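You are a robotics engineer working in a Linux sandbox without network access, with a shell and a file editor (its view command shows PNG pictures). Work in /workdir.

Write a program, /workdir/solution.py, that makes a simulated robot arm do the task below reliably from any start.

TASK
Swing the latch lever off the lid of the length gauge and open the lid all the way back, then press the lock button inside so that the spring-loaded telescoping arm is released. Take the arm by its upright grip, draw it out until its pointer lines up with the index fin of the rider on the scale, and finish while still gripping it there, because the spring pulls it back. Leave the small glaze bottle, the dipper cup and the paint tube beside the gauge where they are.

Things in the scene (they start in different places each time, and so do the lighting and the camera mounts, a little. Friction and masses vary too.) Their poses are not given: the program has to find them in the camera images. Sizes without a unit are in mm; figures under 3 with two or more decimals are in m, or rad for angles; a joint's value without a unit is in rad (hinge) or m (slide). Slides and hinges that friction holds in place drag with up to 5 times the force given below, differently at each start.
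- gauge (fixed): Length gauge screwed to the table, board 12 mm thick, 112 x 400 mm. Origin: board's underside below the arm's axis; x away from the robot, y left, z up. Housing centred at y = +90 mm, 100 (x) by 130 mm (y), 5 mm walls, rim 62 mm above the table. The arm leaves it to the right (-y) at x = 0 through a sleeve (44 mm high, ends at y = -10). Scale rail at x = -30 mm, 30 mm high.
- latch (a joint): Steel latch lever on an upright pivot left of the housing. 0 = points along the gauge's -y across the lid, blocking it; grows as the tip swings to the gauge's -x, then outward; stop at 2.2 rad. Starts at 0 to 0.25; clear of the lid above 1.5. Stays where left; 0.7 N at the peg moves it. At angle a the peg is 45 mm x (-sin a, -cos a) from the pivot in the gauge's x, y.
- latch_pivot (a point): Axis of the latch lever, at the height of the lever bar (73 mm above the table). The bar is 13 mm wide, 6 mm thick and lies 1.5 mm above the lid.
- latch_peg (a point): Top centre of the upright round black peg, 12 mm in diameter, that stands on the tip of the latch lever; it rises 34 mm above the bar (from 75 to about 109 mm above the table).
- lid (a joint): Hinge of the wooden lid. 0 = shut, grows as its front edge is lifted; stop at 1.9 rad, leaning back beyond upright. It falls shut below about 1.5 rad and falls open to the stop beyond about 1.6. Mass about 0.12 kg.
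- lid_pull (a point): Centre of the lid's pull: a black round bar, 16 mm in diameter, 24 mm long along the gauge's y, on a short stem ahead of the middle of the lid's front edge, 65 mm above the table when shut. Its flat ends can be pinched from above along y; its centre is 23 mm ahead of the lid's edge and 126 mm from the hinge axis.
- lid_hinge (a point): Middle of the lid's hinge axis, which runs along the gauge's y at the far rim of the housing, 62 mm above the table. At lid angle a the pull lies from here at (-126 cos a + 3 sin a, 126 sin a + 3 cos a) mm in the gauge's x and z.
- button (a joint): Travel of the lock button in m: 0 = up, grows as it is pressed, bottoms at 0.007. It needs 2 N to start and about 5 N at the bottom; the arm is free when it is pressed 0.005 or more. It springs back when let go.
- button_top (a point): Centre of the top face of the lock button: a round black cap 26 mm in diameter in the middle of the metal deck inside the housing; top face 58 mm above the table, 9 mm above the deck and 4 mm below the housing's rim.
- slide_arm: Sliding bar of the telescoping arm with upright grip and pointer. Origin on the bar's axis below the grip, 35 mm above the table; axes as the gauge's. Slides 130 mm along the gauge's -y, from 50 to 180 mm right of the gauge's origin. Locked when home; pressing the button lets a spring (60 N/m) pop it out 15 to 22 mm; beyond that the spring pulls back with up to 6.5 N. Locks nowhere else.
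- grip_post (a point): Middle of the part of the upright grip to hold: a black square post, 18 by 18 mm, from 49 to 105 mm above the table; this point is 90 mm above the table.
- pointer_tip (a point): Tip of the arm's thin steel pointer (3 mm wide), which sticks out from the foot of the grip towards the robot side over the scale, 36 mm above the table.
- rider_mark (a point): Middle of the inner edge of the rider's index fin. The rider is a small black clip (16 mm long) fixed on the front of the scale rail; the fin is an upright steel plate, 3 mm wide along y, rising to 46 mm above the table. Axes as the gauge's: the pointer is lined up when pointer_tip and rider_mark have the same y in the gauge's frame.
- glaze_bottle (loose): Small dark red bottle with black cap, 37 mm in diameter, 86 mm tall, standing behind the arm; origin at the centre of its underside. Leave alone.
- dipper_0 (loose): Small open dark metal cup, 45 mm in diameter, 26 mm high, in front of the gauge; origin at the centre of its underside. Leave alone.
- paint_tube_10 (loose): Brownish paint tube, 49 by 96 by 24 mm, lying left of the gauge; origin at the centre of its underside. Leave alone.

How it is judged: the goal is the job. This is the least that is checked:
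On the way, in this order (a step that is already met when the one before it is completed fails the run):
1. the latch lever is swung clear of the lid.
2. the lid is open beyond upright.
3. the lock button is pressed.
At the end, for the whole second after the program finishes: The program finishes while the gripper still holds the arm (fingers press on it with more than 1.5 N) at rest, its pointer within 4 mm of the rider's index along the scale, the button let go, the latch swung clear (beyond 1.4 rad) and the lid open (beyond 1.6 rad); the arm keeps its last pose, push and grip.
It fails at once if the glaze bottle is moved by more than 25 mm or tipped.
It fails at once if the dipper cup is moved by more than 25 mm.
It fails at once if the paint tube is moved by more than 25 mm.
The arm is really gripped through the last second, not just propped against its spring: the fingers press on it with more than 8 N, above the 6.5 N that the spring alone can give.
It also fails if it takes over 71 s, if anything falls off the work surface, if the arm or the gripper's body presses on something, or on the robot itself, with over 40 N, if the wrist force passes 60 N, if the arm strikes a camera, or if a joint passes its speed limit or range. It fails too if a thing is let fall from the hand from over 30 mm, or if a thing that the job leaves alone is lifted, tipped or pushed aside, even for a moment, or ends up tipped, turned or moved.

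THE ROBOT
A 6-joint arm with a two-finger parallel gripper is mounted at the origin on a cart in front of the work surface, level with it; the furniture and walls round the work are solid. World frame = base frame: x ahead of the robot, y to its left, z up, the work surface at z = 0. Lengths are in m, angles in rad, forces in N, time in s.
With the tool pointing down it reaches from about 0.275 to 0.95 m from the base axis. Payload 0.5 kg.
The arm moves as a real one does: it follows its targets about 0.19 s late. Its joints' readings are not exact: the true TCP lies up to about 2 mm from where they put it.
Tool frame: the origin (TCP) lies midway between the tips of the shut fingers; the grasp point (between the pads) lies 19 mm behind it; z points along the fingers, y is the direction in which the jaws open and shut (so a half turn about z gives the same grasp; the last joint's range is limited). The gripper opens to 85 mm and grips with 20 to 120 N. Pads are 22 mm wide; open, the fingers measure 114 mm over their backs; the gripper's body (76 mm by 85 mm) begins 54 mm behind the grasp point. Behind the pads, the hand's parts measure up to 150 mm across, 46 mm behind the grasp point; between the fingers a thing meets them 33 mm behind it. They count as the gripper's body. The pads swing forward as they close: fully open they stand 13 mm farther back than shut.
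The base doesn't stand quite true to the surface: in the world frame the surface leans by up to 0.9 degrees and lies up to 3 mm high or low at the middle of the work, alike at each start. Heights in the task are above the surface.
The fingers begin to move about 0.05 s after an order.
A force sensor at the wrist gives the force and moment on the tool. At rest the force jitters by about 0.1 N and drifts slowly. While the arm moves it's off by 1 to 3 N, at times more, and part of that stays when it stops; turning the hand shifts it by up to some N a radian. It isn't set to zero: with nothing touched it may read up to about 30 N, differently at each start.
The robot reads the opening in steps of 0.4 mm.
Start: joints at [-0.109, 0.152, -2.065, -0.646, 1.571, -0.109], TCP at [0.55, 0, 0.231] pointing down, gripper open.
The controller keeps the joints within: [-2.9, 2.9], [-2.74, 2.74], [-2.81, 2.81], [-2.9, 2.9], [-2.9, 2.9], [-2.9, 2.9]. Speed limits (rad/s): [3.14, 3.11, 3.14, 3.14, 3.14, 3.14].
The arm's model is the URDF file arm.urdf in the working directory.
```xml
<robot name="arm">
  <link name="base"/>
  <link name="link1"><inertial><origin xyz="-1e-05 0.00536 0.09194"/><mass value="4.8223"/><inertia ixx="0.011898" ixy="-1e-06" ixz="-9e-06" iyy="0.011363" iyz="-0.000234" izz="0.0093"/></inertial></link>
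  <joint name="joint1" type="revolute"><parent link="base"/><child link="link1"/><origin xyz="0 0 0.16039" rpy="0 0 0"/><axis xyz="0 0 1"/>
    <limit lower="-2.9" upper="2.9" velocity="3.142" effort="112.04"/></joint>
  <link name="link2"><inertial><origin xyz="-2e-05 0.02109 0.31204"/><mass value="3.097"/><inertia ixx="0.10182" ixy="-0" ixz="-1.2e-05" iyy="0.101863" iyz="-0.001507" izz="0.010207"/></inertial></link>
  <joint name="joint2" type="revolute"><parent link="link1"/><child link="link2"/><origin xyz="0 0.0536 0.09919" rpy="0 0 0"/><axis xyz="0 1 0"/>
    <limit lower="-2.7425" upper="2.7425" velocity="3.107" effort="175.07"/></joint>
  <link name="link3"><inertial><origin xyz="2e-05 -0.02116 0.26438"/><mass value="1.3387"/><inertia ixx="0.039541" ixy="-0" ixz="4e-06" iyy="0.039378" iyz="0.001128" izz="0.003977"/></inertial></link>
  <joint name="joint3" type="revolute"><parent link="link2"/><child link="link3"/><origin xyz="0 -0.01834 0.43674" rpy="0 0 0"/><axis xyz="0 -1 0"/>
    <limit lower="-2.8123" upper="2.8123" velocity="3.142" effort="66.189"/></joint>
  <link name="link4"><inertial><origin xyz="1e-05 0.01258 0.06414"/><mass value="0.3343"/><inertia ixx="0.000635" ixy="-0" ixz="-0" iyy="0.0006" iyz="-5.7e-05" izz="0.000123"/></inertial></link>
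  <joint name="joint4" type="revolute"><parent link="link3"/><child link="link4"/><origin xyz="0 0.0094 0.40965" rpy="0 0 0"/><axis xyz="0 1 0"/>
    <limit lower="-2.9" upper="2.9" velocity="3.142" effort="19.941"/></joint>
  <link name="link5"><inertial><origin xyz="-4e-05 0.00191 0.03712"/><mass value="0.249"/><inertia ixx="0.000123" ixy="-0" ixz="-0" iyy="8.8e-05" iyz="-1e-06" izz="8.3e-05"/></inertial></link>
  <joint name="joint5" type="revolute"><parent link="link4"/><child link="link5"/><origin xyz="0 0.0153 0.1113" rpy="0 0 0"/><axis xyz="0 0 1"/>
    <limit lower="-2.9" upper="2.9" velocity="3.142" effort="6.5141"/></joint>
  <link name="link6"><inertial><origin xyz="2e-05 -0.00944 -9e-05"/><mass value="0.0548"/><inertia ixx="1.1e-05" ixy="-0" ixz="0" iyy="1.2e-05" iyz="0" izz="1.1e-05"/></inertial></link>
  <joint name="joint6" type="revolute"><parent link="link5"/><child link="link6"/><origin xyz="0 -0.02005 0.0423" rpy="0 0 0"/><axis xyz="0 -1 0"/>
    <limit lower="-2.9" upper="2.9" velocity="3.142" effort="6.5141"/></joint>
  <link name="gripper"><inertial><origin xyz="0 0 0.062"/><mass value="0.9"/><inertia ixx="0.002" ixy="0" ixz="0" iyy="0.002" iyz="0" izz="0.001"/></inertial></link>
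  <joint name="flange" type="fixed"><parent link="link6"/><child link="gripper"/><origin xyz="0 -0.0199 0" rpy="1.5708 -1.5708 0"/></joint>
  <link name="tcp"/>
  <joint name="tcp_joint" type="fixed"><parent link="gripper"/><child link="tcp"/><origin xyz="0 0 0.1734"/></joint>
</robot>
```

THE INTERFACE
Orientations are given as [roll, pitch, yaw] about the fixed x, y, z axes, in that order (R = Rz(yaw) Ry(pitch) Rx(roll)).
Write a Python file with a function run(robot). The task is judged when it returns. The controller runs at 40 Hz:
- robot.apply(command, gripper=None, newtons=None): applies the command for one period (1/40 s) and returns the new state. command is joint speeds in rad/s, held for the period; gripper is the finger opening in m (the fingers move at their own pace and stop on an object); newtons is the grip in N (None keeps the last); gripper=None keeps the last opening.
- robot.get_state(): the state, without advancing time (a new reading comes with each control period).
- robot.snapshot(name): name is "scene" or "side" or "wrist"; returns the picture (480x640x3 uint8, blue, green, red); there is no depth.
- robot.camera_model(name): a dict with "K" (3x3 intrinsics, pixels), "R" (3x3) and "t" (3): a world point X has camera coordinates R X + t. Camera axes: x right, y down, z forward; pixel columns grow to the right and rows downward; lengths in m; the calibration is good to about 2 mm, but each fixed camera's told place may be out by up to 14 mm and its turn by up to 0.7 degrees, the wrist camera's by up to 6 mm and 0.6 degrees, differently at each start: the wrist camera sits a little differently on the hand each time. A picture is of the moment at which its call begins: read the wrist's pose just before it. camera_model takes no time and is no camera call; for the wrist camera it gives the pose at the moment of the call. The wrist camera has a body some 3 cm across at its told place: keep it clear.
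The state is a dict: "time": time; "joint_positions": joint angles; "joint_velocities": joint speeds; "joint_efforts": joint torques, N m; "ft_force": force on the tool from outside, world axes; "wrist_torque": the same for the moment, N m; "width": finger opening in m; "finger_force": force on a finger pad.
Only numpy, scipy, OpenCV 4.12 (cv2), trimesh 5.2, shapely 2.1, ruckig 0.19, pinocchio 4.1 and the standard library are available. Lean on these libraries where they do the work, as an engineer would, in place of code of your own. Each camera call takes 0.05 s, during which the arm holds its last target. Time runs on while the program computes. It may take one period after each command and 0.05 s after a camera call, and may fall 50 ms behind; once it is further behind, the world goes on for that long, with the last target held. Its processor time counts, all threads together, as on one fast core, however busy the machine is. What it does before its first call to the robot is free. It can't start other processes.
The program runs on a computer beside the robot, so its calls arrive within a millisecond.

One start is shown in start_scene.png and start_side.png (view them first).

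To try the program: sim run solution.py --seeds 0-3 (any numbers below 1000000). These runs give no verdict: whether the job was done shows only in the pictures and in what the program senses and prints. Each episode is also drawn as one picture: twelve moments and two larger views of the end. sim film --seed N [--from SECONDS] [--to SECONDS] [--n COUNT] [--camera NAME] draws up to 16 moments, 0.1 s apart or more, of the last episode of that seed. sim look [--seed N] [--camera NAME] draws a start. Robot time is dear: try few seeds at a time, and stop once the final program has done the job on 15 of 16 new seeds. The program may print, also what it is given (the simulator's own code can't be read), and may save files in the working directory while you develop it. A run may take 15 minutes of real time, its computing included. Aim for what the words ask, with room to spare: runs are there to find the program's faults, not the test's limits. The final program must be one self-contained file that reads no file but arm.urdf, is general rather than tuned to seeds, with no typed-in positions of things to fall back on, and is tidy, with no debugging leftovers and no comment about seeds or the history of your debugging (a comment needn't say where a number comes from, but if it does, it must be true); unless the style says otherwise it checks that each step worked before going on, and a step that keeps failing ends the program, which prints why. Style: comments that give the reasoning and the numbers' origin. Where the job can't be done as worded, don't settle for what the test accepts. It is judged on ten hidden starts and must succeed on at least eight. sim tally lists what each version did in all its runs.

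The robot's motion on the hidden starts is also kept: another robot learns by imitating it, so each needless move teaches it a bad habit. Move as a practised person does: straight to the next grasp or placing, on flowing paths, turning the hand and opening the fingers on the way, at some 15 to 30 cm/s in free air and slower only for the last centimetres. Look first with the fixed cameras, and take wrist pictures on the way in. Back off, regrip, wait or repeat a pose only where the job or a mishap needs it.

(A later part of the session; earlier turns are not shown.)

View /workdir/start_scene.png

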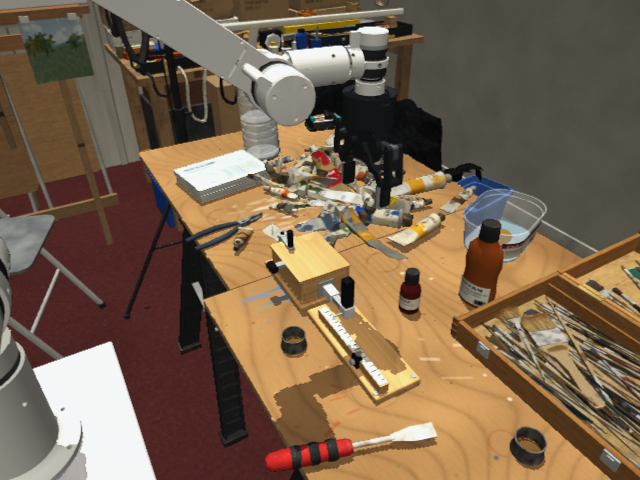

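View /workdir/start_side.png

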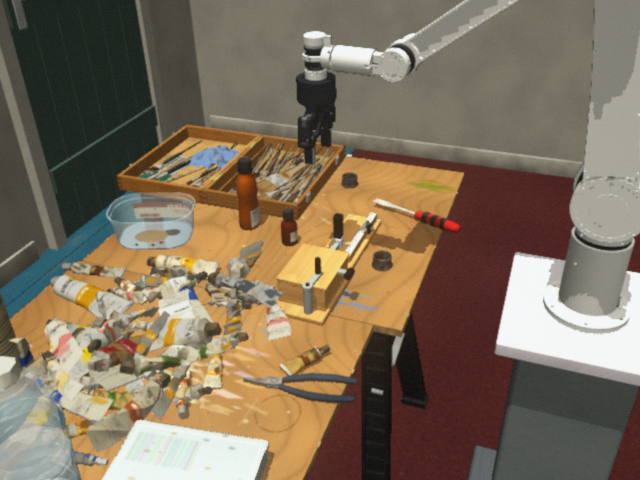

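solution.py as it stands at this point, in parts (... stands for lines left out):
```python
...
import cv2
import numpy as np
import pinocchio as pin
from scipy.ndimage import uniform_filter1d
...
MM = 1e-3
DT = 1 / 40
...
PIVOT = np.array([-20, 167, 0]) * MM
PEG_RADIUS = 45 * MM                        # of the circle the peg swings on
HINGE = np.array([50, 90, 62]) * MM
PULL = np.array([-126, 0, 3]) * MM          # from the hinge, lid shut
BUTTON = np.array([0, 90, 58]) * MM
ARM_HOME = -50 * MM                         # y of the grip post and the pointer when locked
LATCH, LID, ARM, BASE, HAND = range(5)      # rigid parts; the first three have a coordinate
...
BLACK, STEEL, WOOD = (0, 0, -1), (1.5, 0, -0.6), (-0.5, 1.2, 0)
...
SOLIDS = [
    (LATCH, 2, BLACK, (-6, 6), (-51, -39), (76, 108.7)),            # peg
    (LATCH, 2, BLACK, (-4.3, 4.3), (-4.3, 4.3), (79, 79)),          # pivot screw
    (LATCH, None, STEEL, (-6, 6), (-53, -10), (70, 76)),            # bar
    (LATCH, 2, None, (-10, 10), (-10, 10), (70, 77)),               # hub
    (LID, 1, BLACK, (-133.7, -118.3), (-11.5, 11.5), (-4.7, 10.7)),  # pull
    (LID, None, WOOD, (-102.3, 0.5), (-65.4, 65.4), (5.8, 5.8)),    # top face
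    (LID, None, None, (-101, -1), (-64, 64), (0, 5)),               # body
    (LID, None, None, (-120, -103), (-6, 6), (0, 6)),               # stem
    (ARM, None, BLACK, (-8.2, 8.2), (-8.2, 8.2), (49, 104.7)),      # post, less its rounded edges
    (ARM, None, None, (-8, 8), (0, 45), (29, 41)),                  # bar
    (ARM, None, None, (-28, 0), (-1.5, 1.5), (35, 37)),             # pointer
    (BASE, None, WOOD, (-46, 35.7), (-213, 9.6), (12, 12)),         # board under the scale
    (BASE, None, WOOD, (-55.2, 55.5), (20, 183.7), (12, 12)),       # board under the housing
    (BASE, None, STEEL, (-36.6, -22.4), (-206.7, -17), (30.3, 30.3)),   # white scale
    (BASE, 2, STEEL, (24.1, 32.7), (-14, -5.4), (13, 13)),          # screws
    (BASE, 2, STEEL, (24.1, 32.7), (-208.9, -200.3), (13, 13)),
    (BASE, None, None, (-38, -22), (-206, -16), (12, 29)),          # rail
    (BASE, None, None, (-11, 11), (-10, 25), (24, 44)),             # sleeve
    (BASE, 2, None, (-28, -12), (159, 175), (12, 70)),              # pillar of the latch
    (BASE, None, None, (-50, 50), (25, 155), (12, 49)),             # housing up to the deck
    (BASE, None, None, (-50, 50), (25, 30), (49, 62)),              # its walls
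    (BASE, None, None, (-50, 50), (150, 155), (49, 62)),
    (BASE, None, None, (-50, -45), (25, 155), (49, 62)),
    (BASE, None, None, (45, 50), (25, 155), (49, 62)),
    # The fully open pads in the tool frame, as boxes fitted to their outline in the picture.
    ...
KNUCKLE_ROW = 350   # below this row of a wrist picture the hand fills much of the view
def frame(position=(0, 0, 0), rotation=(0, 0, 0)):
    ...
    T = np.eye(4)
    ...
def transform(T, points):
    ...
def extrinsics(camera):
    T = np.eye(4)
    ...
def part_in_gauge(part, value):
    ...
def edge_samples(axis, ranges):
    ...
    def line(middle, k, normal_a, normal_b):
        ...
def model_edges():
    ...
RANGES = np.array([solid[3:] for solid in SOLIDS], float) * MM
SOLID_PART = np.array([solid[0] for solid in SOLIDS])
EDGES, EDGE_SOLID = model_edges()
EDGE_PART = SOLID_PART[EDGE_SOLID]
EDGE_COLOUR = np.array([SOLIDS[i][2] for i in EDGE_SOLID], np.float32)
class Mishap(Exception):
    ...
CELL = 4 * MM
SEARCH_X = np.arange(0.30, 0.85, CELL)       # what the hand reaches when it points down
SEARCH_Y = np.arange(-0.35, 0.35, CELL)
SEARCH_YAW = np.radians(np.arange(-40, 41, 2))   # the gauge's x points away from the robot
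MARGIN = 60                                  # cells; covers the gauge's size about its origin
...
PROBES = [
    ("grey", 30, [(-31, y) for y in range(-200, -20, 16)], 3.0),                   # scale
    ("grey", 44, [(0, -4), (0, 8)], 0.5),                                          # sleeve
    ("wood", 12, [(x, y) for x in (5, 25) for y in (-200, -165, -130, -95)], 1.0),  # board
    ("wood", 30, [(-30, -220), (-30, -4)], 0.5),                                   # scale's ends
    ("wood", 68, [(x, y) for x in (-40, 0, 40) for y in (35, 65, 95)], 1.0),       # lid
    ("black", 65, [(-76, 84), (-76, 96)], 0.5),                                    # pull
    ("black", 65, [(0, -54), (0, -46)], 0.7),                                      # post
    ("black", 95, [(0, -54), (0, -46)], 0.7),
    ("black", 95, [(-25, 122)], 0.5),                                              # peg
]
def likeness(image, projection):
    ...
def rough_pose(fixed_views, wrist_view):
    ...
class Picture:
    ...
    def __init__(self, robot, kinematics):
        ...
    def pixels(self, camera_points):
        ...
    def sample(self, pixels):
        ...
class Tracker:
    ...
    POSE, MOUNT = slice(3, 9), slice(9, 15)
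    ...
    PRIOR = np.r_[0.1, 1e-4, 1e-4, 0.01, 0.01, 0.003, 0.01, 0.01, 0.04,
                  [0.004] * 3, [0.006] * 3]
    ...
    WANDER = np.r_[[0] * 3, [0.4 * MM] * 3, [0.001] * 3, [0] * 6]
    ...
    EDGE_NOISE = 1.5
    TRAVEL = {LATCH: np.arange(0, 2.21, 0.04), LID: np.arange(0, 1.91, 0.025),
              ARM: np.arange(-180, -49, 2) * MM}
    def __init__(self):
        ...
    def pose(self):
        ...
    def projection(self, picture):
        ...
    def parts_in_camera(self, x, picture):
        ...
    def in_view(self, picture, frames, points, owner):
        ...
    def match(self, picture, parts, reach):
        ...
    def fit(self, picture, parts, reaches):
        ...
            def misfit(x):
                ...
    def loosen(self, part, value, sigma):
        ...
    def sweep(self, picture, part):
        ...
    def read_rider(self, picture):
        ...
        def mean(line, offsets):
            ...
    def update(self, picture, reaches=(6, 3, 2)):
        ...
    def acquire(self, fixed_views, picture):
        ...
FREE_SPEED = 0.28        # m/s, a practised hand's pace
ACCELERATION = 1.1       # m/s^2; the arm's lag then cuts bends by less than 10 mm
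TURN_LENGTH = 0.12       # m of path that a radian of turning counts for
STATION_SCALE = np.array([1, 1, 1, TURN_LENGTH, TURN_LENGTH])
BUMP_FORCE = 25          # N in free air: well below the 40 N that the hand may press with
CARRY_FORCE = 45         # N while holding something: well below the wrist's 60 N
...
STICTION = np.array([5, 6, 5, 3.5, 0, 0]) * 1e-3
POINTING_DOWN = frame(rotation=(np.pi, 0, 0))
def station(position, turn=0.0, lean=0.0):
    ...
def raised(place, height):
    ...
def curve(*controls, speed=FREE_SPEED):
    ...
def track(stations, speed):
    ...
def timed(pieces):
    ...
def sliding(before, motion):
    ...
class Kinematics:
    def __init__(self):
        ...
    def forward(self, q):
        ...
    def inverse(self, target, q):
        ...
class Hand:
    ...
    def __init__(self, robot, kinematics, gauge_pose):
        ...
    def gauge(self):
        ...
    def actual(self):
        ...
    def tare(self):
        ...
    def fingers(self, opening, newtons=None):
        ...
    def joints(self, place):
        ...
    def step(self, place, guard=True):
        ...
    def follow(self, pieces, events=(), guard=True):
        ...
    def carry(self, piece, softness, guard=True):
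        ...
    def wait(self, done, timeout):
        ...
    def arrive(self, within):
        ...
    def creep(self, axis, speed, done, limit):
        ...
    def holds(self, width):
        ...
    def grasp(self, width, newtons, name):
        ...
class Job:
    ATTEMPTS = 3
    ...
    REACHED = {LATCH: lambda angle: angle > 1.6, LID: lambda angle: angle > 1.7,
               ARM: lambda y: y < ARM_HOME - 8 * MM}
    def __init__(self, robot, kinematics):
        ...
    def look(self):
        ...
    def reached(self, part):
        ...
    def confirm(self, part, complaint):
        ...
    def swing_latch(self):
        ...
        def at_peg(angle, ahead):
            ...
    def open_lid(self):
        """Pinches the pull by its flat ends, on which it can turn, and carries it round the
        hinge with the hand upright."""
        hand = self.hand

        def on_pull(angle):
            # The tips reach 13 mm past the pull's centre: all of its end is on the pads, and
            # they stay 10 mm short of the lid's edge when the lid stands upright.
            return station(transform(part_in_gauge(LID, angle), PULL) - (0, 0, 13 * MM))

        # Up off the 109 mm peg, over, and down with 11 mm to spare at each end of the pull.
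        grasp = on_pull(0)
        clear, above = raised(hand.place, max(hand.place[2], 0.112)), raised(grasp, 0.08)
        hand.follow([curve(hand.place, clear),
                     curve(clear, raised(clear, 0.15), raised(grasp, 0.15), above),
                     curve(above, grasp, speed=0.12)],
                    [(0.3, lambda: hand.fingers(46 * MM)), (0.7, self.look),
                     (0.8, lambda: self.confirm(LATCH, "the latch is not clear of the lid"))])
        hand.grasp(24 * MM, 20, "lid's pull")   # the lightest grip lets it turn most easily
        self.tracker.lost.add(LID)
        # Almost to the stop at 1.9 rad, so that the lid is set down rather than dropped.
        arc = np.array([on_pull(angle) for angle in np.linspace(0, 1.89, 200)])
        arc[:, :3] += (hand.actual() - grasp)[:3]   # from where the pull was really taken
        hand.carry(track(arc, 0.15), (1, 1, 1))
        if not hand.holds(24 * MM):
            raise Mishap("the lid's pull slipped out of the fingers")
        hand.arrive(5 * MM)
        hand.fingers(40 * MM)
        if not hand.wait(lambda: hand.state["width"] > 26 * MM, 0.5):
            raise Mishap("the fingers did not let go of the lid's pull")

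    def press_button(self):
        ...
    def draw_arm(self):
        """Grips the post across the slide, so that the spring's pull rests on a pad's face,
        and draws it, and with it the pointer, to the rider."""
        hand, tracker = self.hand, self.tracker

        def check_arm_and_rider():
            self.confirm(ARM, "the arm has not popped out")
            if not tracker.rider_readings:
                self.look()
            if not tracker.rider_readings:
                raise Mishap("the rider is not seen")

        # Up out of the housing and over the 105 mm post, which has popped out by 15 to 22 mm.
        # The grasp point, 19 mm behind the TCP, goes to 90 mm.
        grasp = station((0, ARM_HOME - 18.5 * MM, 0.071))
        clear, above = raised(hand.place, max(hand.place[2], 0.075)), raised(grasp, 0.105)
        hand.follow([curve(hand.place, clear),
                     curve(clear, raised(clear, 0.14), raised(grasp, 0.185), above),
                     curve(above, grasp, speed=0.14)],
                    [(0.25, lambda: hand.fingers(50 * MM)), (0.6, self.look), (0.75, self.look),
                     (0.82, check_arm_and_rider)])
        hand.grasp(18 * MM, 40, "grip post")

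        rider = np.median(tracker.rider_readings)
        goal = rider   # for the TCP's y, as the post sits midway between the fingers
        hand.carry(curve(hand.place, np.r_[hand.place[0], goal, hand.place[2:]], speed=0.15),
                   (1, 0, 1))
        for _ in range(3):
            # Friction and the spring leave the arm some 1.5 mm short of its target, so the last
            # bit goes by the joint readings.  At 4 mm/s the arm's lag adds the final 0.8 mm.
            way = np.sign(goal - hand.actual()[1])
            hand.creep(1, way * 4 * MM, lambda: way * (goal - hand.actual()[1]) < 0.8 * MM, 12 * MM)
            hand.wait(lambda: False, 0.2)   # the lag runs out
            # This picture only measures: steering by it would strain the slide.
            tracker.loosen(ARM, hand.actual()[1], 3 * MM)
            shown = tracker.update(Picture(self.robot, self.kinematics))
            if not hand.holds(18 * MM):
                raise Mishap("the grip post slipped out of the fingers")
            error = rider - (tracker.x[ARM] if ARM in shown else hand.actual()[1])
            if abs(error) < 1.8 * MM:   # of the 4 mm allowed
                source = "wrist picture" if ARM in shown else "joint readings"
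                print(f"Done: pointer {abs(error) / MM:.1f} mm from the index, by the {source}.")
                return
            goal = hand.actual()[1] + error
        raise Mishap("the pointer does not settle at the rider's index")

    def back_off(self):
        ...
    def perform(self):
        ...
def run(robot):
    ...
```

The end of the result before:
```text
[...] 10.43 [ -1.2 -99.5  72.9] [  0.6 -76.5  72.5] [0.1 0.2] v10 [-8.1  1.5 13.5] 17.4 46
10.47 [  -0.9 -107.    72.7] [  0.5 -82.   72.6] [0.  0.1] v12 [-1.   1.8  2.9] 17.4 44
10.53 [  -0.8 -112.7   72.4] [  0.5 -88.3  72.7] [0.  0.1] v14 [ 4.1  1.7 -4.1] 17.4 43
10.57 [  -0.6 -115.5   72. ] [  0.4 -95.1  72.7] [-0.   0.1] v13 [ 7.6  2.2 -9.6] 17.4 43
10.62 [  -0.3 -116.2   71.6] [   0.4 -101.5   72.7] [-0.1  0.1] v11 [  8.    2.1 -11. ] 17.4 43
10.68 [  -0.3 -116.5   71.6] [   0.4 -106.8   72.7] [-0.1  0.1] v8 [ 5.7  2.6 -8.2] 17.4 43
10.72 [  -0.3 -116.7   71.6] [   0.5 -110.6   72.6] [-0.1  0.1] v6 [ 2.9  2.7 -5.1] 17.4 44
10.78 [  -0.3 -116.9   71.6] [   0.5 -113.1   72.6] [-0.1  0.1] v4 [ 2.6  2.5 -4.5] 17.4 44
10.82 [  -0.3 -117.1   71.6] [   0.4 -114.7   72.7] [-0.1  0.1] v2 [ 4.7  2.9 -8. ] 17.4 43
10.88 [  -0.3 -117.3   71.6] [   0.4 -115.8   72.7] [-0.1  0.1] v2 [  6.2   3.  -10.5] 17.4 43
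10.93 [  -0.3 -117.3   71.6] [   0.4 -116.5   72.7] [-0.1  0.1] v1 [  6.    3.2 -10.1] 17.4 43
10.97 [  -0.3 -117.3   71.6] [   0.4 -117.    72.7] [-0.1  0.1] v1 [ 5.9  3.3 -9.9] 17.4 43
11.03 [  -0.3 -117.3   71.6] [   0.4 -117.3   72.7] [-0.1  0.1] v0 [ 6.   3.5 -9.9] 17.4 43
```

```bash
cd /workdir; python3 - <<'E'
s=open('solution.py').read()
def R(a,b,n=1):
    global s
    assert s.count(a)>=1,a
    s=s.replace(a,b)
R("np.linspace(0, 1.89, 200)","np.linspace(0, 1.88, 200)")
R("""        hand.carry(curve(hand.place, np.r_[hand.place[0], goal, hand.place[2:]], speed=0.15),
                   (1, 0, 1))
""","""        short = np.r_[hand.place[0], goal + 1.5 * MM, hand.place[2:]]
        hand.carry(curve(hand.place, short, speed=0.15), (1, 0, 1))
""")
R("""            # Friction and the spring leave the arm some 1.5 mm short of its target, so the last
            # bit goes by the joint readings.  At 4 mm/s the arm's lag adds the final 0.8 mm.
""","""            # Joint friction leaves the arm up to 1.5 mm off its target, so the last bit goes by
            # the joint readings.  At 4 mm/s the arm's lag adds the final 0.8 mm.
""")
open('solution.py','w').write(s)
E
sed -n '225,720p' solution.py; awk 'length>100' solution.py; python3 -m pyflakes solution.py
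```

```text
        self.fingers = np.array([[(-0.014, 0.011), sides, (-0.07, tip)] for sides in
                                 ((inner, inner + 0.018), (-inner - 0.018, -inner))])

    def pixels(self, camera_points):
        p = camera_points @ self.K.T
        return p[..., :2] / p[..., 2:]

    def sample(self, pixels):
        return cv2.remap(self.image, pixels.astype(np.float32), None, cv2.INTER_LINEAR,
                         borderMode=cv2.BORDER_REPLICATE).astype(np.float32)


class Tracker:
    """Iterated Kalman filter.  State: the coordinates of latch, lid and arm (indexed by the
    part), the gauge's pose and the correction to the camera's told pose."""

    POSE, MOUNT = slice(3, 9), slice(9, 15)
    # The spread of the rough search, the table's lean and height, and the mount's tolerance.
    PRIOR = np.r_[0.1, 1e-4, 1e-4, 0.01, 0.01, 0.003, 0.01, 0.01, 0.04,
                  [0.004] * 3, [0.006] * 3]
    # The joint readings err differently from pose to pose, which looks like a wandering gauge.
    WANDER = np.r_[[0] * 3, [0.4 * MM] * 3, [0.001] * 3, [0] * 6]
    # Edges are found to 0.3 px, but neighbours share their errors and so count for less.
    EDGE_NOISE = 1.5
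    TRAVEL = {LATCH: np.arange(0, 2.21, 0.04), LID: np.arange(0, 1.91, 0.025),
              ARM: np.arange(-180, -49, 2) * MM}

    def __init__(self):
        self.x = np.zeros(15)
        self.x[[LATCH, ARM]] = 0.125, ARM_HOME   # the latch starts at 0 to 0.25
        self.covariance = np.diag(self.PRIOR ** 2)
        self.lost = set()                        # parts whose coordinate is not known
        self.rider_readings = []

    @property
    def pose(self):
        return self.x[self.POSE]

    def projection(self, picture):
        mount = frame(*self.x[self.MOUNT].reshape(2, 3))
        return picture.K @ (mount @ picture.world_to_camera)[:3]

    def parts_in_camera(self, x, picture):
        camera = frame(*x[self.MOUNT].reshape(2, 3)) @ picture.world_to_camera
        gauge = camera @ frame(*x[self.POSE].reshape(2, 3))
        movable = [gauge @ part_in_gauge(part, x[part]) for part in (LATCH, LID, ARM)]
        return np.array(movable + [gauge, camera @ picture.tcp])

    def in_view(self, picture, frames, points, owner):
        """Which points (camera frame) are in the picture, and hidden by no solid but `owner`."""
        solids = np.flatnonzero(~np.isin(SOLID_PART, list(self.lost)))
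        boxes = np.concatenate([RANGES[solids[:-2]], picture.fingers])[:, :, :, None]
        back = np.linalg.inv(frames)[SOLID_PART[solids]]
        eye, rays = back[:, :3, 3:], back[:, :3, :3] @ points.T + 1e-12
        low = (boxes[:, :, 0] - 0.7 * MM - eye) / rays
        high = (boxes[:, :, 1] + 0.7 * MM - eye) / rays
        enter, leave = np.minimum(low, high).max(1), np.maximum(low, high).min(1)
        # The last 3 mm of a ray are exempt, or a solid would hide the edges that rest on it.
        blocked = (enter < leave) & (leave > 0) & (enter < 1 - 3 * MM / points[:, 2])
        blocked &= solids[:, None] != owner
        u, v = picture.pixels(points).T
        bottom = np.where(SOLID_PART[owner] == HAND, 400, KNUCKLE_ROW)
        return (~blocked.any(0) & (points[:, 2] > 0.03)
                & (u > 8) & (u < 632) & (v > 8) & (v < bottom))

    def match(self, picture, parts, reach):
        """Looks for each visible outline sample within `reach` pixels across the outline.
        Returns the samples, their normals, the pixels found, and which were found at all."""
        frames = self.parts_in_camera(self.x, picture)
        rays = np.linalg.inv(frames)[EDGE_PART, :3, 3] - EDGES[:, 0]
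        facing = np.einsum("ni,nki->nk", rays, EDGES[:, 2:])
        index = np.flatnonzero((facing.prod(1) < 0) & np.isin(EDGE_PART, parts))
        points = transform(frames[EDGE_PART[index]], EDGES[index, 0])
        index = index[self.in_view(picture, frames, points, EDGE_SOLID[index])]
        if len(index) == 0:
            raise Mishap("the wrist camera does not see the gauge")
        here, ahead, centre = (
            picture.pixels(transform(frames[EDGE_PART[index]], p)) for p in
            (EDGES[index, 0], EDGES[index, 0] + MM * EDGES[index, 1],
             RANGES[EDGE_SOLID[index]].mean(2)))
        normal = (ahead - here)[:, ::-1] * (1, -1)
        normal /= np.linalg.norm(normal, axis=1, keepdims=True)
        normal *= np.sign(((here - centre) * normal).sum(1, keepdims=True))

        steps = np.arange(-reach - 2, reach + 3)
        colours = picture.sample(here[:, None] + steps[:, None] * normal[:, None])
        profile = np.einsum("nkc,nc->nk", colours, EDGE_COLOUR[index])
        drop, steps = profile[:, :-2] - profile[:, 2:], steps[1:-1]
        nearness = 1 - 0.5 * (steps / (reach + 1)) ** 2
        best = (drop * nearness)[:, 1:-1].argmax(1) + 1
        a, b, c = (drop[np.arange(len(best)), best + k] for k in (-1, 0, 1))
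        offset = steps[best] + 0.5 * (a - c) / np.minimum(a - 2 * b + c, -1e-3)   # parabola's top
        found = (b > 10) & (b >= a) & (b >= c)   # 10 grey levels is well above the noise
        return index, normal, here + offset[:, None] * normal, found

    def fit(self, picture, parts, reaches):
        """Updates the state from one picture, narrowing the search from pass to pass.
        Returns for each part its number of visible samples and how many lie on an edge."""
        prior, prior_information = self.x.copy(), np.linalg.inv(self.covariance)
        for reach in reaches:
            index, normal, seen, found = self.match(picture, parts, reach)

            def misfit(x):
                frames = self.parts_in_camera(x, picture)[EDGE_PART[index]]
                return ((picture.pixels(transform(frames, EDGES[index, 0])) - seen) * normal).sum(1)

            residual = misfit(self.x)
            jacobian = np.array([misfit(self.x + e) - residual for e in 1e-6 * np.eye(15)]).T / 1e-6
            step = np.zeros(15)
            for scale in reach * np.array([1, 0.5, 0.3, 0.2, 0.2]):
                # Cauchy weights let go of samples that caught a shadow or the clutter.
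                weight = found / (1 + ((residual + jacobian @ step) / scale) ** 2)
                weighted = jacobian.T * weight / max(self.EDGE_NOISE, 0.4 * reach) ** 2
                information = weighted @ jacobian + prior_information
                step = np.linalg.solve(information,
                                       prior_information @ (prior - self.x) - weighted @ residual)
            self.x = self.x + step
        self.covariance = np.linalg.inv(information)
        agrees = found & (np.abs(residual + jacobian @ step) < 1.5)
        return (np.bincount(EDGE_PART[index], minlength=5),
                np.bincount(EDGE_PART[index[agrees]], minlength=5))

    def loosen(self, part, value, sigma):
        self.x[part] = value
        self.covariance[part, :] = self.covariance[:, part] = 0
        self.covariance[part, part] = sigma ** 2

    def sweep(self, picture, part):
        """Runs a lost part through its travel and puts it where its black solid is darkest."""
        solid = np.flatnonzero(SOLID_PART == part)[0]
        # Points fill the solid, so they are all dark in one place only.
        centre, outline = RANGES[solid].mean(1), EDGES[EDGE_SOLID == solid, 0]
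        inside = centre + 0.8 * (outline[np.linspace(0, len(outline) - 1, 24).astype(int)] - centre)
        frames, travel = self.parts_in_camera(self.x, picture), self.TRAVEL[part]
        points = np.array([transform(frames[BASE] @ part_in_gauge(part, value), inside)
                           for value in travel])
        visible = self.in_view(picture, frames, points.reshape(-1, 3), solid).reshape(-1, 24)
        brightness = picture.sample(picture.pixels(points)).max(2)
        mean = (brightness * visible).sum(1) / np.maximum(visible.sum(1), 1)
        mean[visible.mean(1) < 0.7] = 255
        best = mean.argmin()
        # Next to a hidden stretch the darkest place may be just the part's visible end.
        if mean[best] > 75 or mean[max(best - 2, 0):best + 3].max() == 255:
            return False
        self.loosen(part, travel[best], 2 * (travel[1] - travel[0]))
        return True

    def read_rider(self, picture):
        """Notes the rider's y if the picture shows both ends of its black lip on the white
        scale.  The lip is 16 mm long and the fin stands in its middle."""
        frames = self.parts_in_camera(self.x, picture)
        eye = np.linalg.inv(frames[BASE])[:3, 3]
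        if ARM in self.lost or eye[0] + 34 * MM < 0.25 * eye[2]:
            return   # the post might pass for the lip; from above, the fin hides the lip's end
        y = np.arange(-200, -55, 0.5)   # mm; two samples to the mm
        # One line just inside the lip's edge, at half its height, and one over the bare scale.
        lines = np.array([[(x, along, z) for along in y] for x, z in ((-33.8, 31.6), (-27, 30.3))])
        points = transform(frames[BASE], lines * MM)
        visible = self.in_view(picture, frames, points[0], np.argmax(SOLID_PART == BASE))
        # In logarithms the step from scale to lip is the same in light and shade.
        lip, bare = np.log(picture.sample(picture.pixels(points)).mean(2) + 10)
        middles = np.arange(26, len(y) - 26)
        inner, outer = np.arange(7, 15), np.arange(19, 26)   # 3.5 to 7 and 9.5 to 12.5 mm out

        def mean(line, offsets):
            return line[middles[:, None] + offsets].mean(1)

        contrast = np.minimum.reduce([mean(lip, outer) - mean(lip, inner),
                                      mean(lip, -outer) - mean(lip, -inner),
                                      mean(bare - lip, np.r_[-inner, inner])])   # not a shadow
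        contrast[mean(visible, np.arange(-22, 23)) < 1] = 0
        if contrast.max() < 0.5:
            return
        near_end, slope = np.arange(10, 23), np.gradient(lip)
        middle = middles[contrast.argmax()]
        low, high = (y[middle + side * near_end[(side * slope[middle + side * near_end]).argmax()]]
                     for side in (-1, 1))
        if 14.5 < high - low < 20:   # seen at a slant its thickness adds up to 3 mm
            self.rider_readings.append((low + high) / 2 * MM)

    def update(self, picture, reaches=(6, 3, 2)):
        """Takes in a picture.  Returns the parts that it shows where the state has them."""
        before = self.x.copy(), self.covariance.copy(), set(self.lost)
        self.covariance = self.covariance + np.diag(self.WANDER ** 2)
        candidates = []
        for part in sorted(self.lost):
            if self.sweep(picture, part):
                self.lost.remove(part)
                candidates.append(part)
        parts = [part for part in range(HAND) if part not in self.lost]
        visible, agreeing = self.fit(picture, parts, reaches)
        shown = {part for part in parts if agreeing[part] >= max(6, 0.5 * visible[part])}
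        if BASE not in shown:
            self.x, self.covariance, self.lost = before
            return set()
        self.lost |= set(candidates) - shown
        self.read_rider(picture)
        return shown

    def acquire(self, fixed_views, picture):
        """First estimate, from the start pose with the gripper open."""
        # The pads are at a known place on the hand, so they show the mount's error: up to 20 px.
        visible, agreeing = self.fit(picture, [HAND], (20, 12, 6, 3))
        if agreeing[HAND] < 0.5 * visible[HAND]:
            raise Mishap("the finger pads are not found in the wrist picture")
        x, y, yaw = rough_pose(fixed_views, (picture.image, self.projection(picture)))
        self.x[self.POSE] = x, y, 0, 0, 0, yaw
        covariance = self.covariance
        self.fit(picture, [LATCH, LID, ARM, BASE], (10, 7, 4))
        # That only brought the outline near; the picture must count once, in the update.
        self.covariance = covariance
        if not {BASE, LATCH} <= self.update(picture):
            raise Mishap("the gauge and its latch are not found in the pictures")


# ---------------------------------------------------------------------------------------------
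# Motion.  A station is the TCP's x, y, z in the gauge's frame, the hand's turn about the
# vertical (0: jaws along y, camera on the far side) and its lean (wrist towards the robot).
# ---------------------------------------------------------------------------------------------
FREE_SPEED = 0.28        # m/s, a practised hand's pace
ACCELERATION = 1.1       # m/s^2; the arm's lag then cuts bends by less than 10 mm
TURN_LENGTH = 0.12       # m of path that a radian of turning counts for
STATION_SCALE = np.array([1, 1, 1, TURN_LENGTH, TURN_LENGTH])
BUMP_FORCE = 25          # N in free air: well below the 40 N that the hand may press with
CARRY_FORCE = 45         # N while holding something: well below the wrist's 60 N
# Friction holds a reversing joint until its target has gone this much further (rad; a little
# less than measured in free air).
STICTION = np.array([5, 6, 5, 3.5, 0, 0]) * 1e-3
POINTING_DOWN = frame(rotation=(np.pi, 0, 0))


def station(position, turn=0.0, lean=0.0):
    return np.r_[position, turn, lean]


def raised(place, height):
    return np.r_[place[:2], height, place[3:]]


def curve(*controls, speed=FREE_SPEED):
    """Bezier curve over the control stations, as rows of a station and its speed limit."""
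    t = np.linspace(0, 1, 200)[:, None]
    points = np.array(controls, float)[:, None]
    while len(points) > 1:
        points = points[:-1] * (1 - t) + points[1:] * t
    return np.c_[points[0], np.full(len(t), speed)]


def track(stations, speed):
    return np.c_[stations, np.full(len(stations), speed)]


def timed(pieces):
    """Stations for every control period along the pieces, from rest to rest, and the share of
    the way done at each.  The speed keeps to the pieces' limits and eases off in bends."""
    rows = np.concatenate(pieces)
    along = np.r_[0, np.linalg.norm(np.diff(rows[:, :5] * STATION_SCALE, axis=0), axis=1).cumsum()]
    s, ds = np.linspace(0, along[-1] + 1e-6, max(int(along[-1] / MM), 8), retstep=True)
    rows = np.array([np.interp(s, along, column) for column in rows.T]).T
    bend = np.linalg.norm(np.diff(rows[:, :5] * STATION_SCALE, 2, axis=0), axis=1) / ds ** 2
    bend = uniform_filter1d(bend, 5)   # the arm's lag rounds a sharp corner over 5 mm at least
    squared = np.r_[0, np.minimum(rows[1:-1, 5] ** 2, ACCELERATION / (bend + 1e-6)), 0]
    ramp = 2 * ACCELERATION * s
    squared = np.minimum(np.minimum.accumulate(squared - ramp) + ramp,
                         np.minimum.accumulate((squared + ramp)[::-1])[::-1] - ramp)
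    speed = np.sqrt(np.maximum(squared, 0))
    times = np.r_[0, (2 * ds / (speed[1:] + speed[:-1])).cumsum()]
    ticks = np.arange(DT, times[-1] + DT, DT)
    return (np.array([np.interp(ticks, times, column) for column in rows[:, :5].T]).T,
            np.interp(ticks, times, s / s[-1]))


def sliding(before, motion):
    """Which way (-1 to 1) each joint slides after a motion; 1 mrad of it turns a joint round."""
    return before + (np.sign(motion) - before) * np.minimum(np.abs(motion) / 1e-3, 1)


class Kinematics:
    def __init__(self):
        self.model = pin.buildModelFromUrdf("arm.urdf")
        self.data = self.model.createData()
        self.tcp = self.model.getFrameId("tcp")

    def forward(self, q):
        pin.framesForwardKinematics(self.model, self.data, np.asarray(q, float))
        return self.data.oMf[self.tcp].homogeneous.copy()

    def inverse(self, target, q):
        """Newton steps from the neighbouring solution q."""
        for _ in range(3):
            pose = self.forward(q)
            error = np.r_[target[:3, 3] - pose[:3, 3], pin.log3(target[:3, :3] @ pose[:3, :3].T)]
            jacobian = pin.computeFrameJacobian(self.model, self.data, q, self.tcp,
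                                                pin.LOCAL_WORLD_ALIGNED)
            q = q + np.linalg.solve(jacobian, error)
        return q


class Hand:
    """Drives the TCP through stations in the gauge's frame and watches the wrist force."""

    def __init__(self, robot, kinematics, gauge_pose):
        self.robot, self.kinematics = robot, kinematics
        self.state = robot.get_state()
        self.q = np.array(self.state["joint_positions"], float)   # the controller's target
        self.sliding, self.push = np.zeros(6), np.zeros(6)        # see carry()
        self.gauge_pose, self.gauge_goal = gauge_pose.copy(), gauge_pose.copy()
        self.place = self.actual()
        self.opening = self.newtons = None
        self.zero = np.array(self.state["ft_force"], float)
        self.force = np.zeros(3)
        self.grip, self.trail = None, []   # width of what is held, and the way it has come

    @property
    def gauge(self):
        return frame(*self.gauge_pose.reshape(2, 3))

    def actual(self):
        """The station that the joint readings give."""
        tcp = self.kinematics.forward(self.state["joint_positions"])
        pose = np.linalg.inv(self.gauge) @ tcp @ POINTING_DOWN
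        _, pitch, yaw = pin.rpy.matrixToRpy(pose[:3, :3])
        return station(pose[:3, 3], yaw, -pitch)

    def tare(self):
        """Zeroes the force sensor; call only when nothing is touched."""
        self.zero = self.zero + self.gauge[:3, :3] @ self.force
        self.force = np.zeros(3)

    def fingers(self, opening, newtons=None):
        self.opening, self.newtons, self.grip = opening, newtons, None

    def joints(self, place):
        pose = (self.gauge @ frame(place[:3], (0, 0, place[3]))
                @ frame(rotation=(0, -place[4], 0)) @ POINTING_DOWN)
        return self.kinematics.inverse(pose, self.q)

    def step(self, place, guard=True):
        """One control period towards a station."""
        self.place = place
        self.gauge_pose += 0.2 * (self.gauge_goal - self.gauge_pose)   # blend in over 0.3 s
        if not self.grip:
            self.push *= 0.9
        speeds = (self.joints(place) + self.push - self.q) / DT
        speeds /= max(1, np.abs(speeds).max() / 2.5)   # the joints' limit is 3.1 rad/s
        self.state = self.robot.apply(speeds, self.opening, self.newtons)
        self.q = self.q + speeds * DT
        if self.grip:
            self.trail.append(self.actual())
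        self.sliding = sliding(self.sliding, speeds * DT)
        reading = self.gauge[:3, :3].T @ (self.state["ft_force"] - self.zero)
        self.force += 0.5 * (reading - self.force)
        if guard and np.linalg.norm(self.force) > (CARRY_FORCE if self.grip else BUMP_FORCE):
            raise Mishap(f"the hand met a force of {np.linalg.norm(self.force):.0f} N")

    def follow(self, pieces, events=(), guard=True):
        """Runs along a path.  `events` are pairs of a share of the way and what to do there."""
        events = list(events)
        for place, share in zip(*timed(pieces)):
            self.step(place, guard)
            if events and share >= events[0][0]:
                events.pop(0)[1]()

    def carry(self, piece, softness, guard=True):
        """Runs along a path that the thing in the hand is bound to.  A joint that sticks as it
        reverses would strain the thing, so it is pushed on at once, and the hand gives way to
        the force that is left, as readily as `softness` says for each axis."""
        q, way, drift = self.joints(self.place), self.sliding, np.zeros(3)
        for place in timed([piece])[0]:
            q, q_before = self.joints(place), q
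            way, way_before = sliding(way, q - q_before), way
            self.push += STICTION * (way - way_before) / 2
            # The arm gives 1 mm to 5 to 13 N.  Yielding by 0.5 mm/s per N relieves that in a few
            # tenths of a second, which its lag allows; the 0.1 s of lead makes up for part of
            # the lag.  Forces under 2 N may be the sensor's error.
            rate = 0.5 * MM * (self.force - np.clip(self.force, -2, 2)) * softness
            drift += rate * DT
            self.step(place + station(drift + 0.1 * rate), guard)

    def wait(self, done, timeout):
        """Holds the target until done() or the timeout; tells which."""
        for _ in range(round(timeout / DT)):
            if done():
                return True
            self.step(self.place)
        return done()

    def arrive(self, within):
        """Lets the arm, which runs 0.19 s late, catch up with its target."""
        self.wait(lambda: np.linalg.norm((self.actual() - self.place)[:3]) < within, 0.6)

    def creep(self, axis, speed, done, limit):
        """Moves slowly along one of the gauge's axes until done(); tells if it got there."""
        for _ in range(round(limit / abs(speed * DT))):
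            if done():
                return True
            self.step(self.place + speed * DT * np.eye(5)[axis])
        return done()

    def holds(self, width):
        return abs(self.state["width"] - width) < 4 * MM and self.state["finger_force"] > 10

    def grasp(self, width, newtons, name):
        self.arrive(8 * MM)   # the rest of the way takes no longer than the fingers do
        self.tare()
        self.fingers(0.0, newtons)
        if not self.wait(lambda: self.holds(width), 1.0):
            raise Mishap(f"the fingers did not close on the {name}")
        self.grip, self.trail = width, [self.actual()]


# ---------------------------------------------------------------------------------------------
# The job
# ---------------------------------------------------------------------------------------------
class Job:
    ATTEMPTS = 3
    # A step has worked when the pictures show its part this far along: past the task's 1.5 and
    # 1.6 rad with a margin, and half of the least way that the arm pops out.
    REACHED = {LATCH: lambda angle: angle > 1.6, LID: lambda angle: angle > 1.7,
               ARM: lambda y: y < ARM_HOME - 8 * MM}

    def __init__(self, robot, kinematics):
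        self.robot, self.kinematics = robot, kinematics
        fixed_views = []
        for name in ("scene", "side"):
            camera = robot.camera_model(name)
            projection = np.array(camera["K"]) @ extrinsics(camera)[:3]
            fixed_views.append((robot.snapshot(name), projection))
        self.tracker = Tracker()
        self.tracker.acquire(fixed_views, Picture(robot, kinematics))
        self.hand = Hand(robot, kinematics, self.tracker.pose)

    def look(self):
        """Takes a wrist picture and steers by it."""
        self.tracker.update(Picture(self.robot, self.kinematics))
        self.hand.gauge_goal = self.tracker.pose.copy()

    def reached(self, part):
        return part not in self.tracker.lost and self.REACHED[part](self.tracker.x[part])

    def confirm(self, part, complaint):
        """Checks the step before, with one more picture if those so far leave a doubt."""
        if not self.reached(part):
            self.tracker.lost.add(part)
            self.look()
        if not self.reached(part):
            raise Mishap(complaint)

    def swing_latch(self):
        """Drops the half-open fingers over the peg and sweeps it round with one pad.  The peg
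        is not clamped, so an error in the pivot's place loads nothing."""
        hand, tracker = self.hand, self.tracker
        play = 11 * MM   # each side of the 12 mm peg; the arm strays up to 6 mm on the way down
        goal = 1.88      # about midway between clear (1.5) and the stop (2.2)

        def at_peg(angle, ahead):
            # Fingertips 10 mm above the bar.  The pad stays within 20 degrees of square to the
            # peg's way, and the hand ends turned as the lid's pull needs it.
            turn = 1.22 * (1 - angle / goal)
            peg = transform(part_in_gauge(LATCH, angle), np.array([0, -PEG_RADIUS, 0.086]))
            return station(peg + ahead * np.array([-np.sin(turn), np.cos(turn), 0]), turn)

        if LATCH in tracker.lost:
            raise Mishap("the latch is not seen")
        start = at_peg(tracker.x[LATCH], 0)
        above = raised(start, 0.11)
        arc = [at_peg(angle, play) for angle in np.linspace(tracker.x[LATCH], goal, 100)]
        hand.fingers(12 * MM + 2 * play)
        hand.follow([curve(hand.place, raised(start, 0.17), raised(start, 0.145), above),
                     curve(above, start, start, arc[0], speed=0.12), track(arc, 0.17)],
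                    [(0.25, self.look), (0.42, self.look)])
        tracker.lost.add(LATCH)
        hand.arrive(5 * MM)

    def open_lid(self):
        """Pinches the pull by its flat ends, on which it can turn, and carries it round the
        hinge with the hand upright."""
        hand = self.hand

        def on_pull(angle):
            # The tips reach 13 mm past the pull's centre: all of its end is on the pads, and
            # they stay 10 mm short of the lid's edge when the lid stands upright.
            return station(transform(part_in_gauge(LID, angle), PULL) - (0, 0, 13 * MM))

        # Up off the 109 mm peg, over, and down with 11 mm to spare at each end of the pull.
        grasp = on_pull(0)
        clear, above = raised(hand.place, max(hand.place[2], 0.112)), raised(grasp, 0.08)
        hand.follow([curve(hand.place, clear),
                     curve(clear, raised(clear, 0.15), raised(grasp, 0.15), above),
                     curve(above, grasp, speed=0.12)],
                    [(0.3, lambda: hand.fingers(46 * MM)), (0.7, self.look),
                     (0.8, lambda: self.confirm(LATCH, "the latch is not clear of the lid"))])
        hand.grasp(24 * MM, 20, "lid's pull")   # the lightest grip lets it turn most easily
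        self.tracker.lost.add(LID)
        # Almost to the stop at 1.9 rad, so that the lid is set down rather than dropped.
        arc = np.array([on_pull(angle) for angle in np.linspace(0, 1.88, 200)])
```

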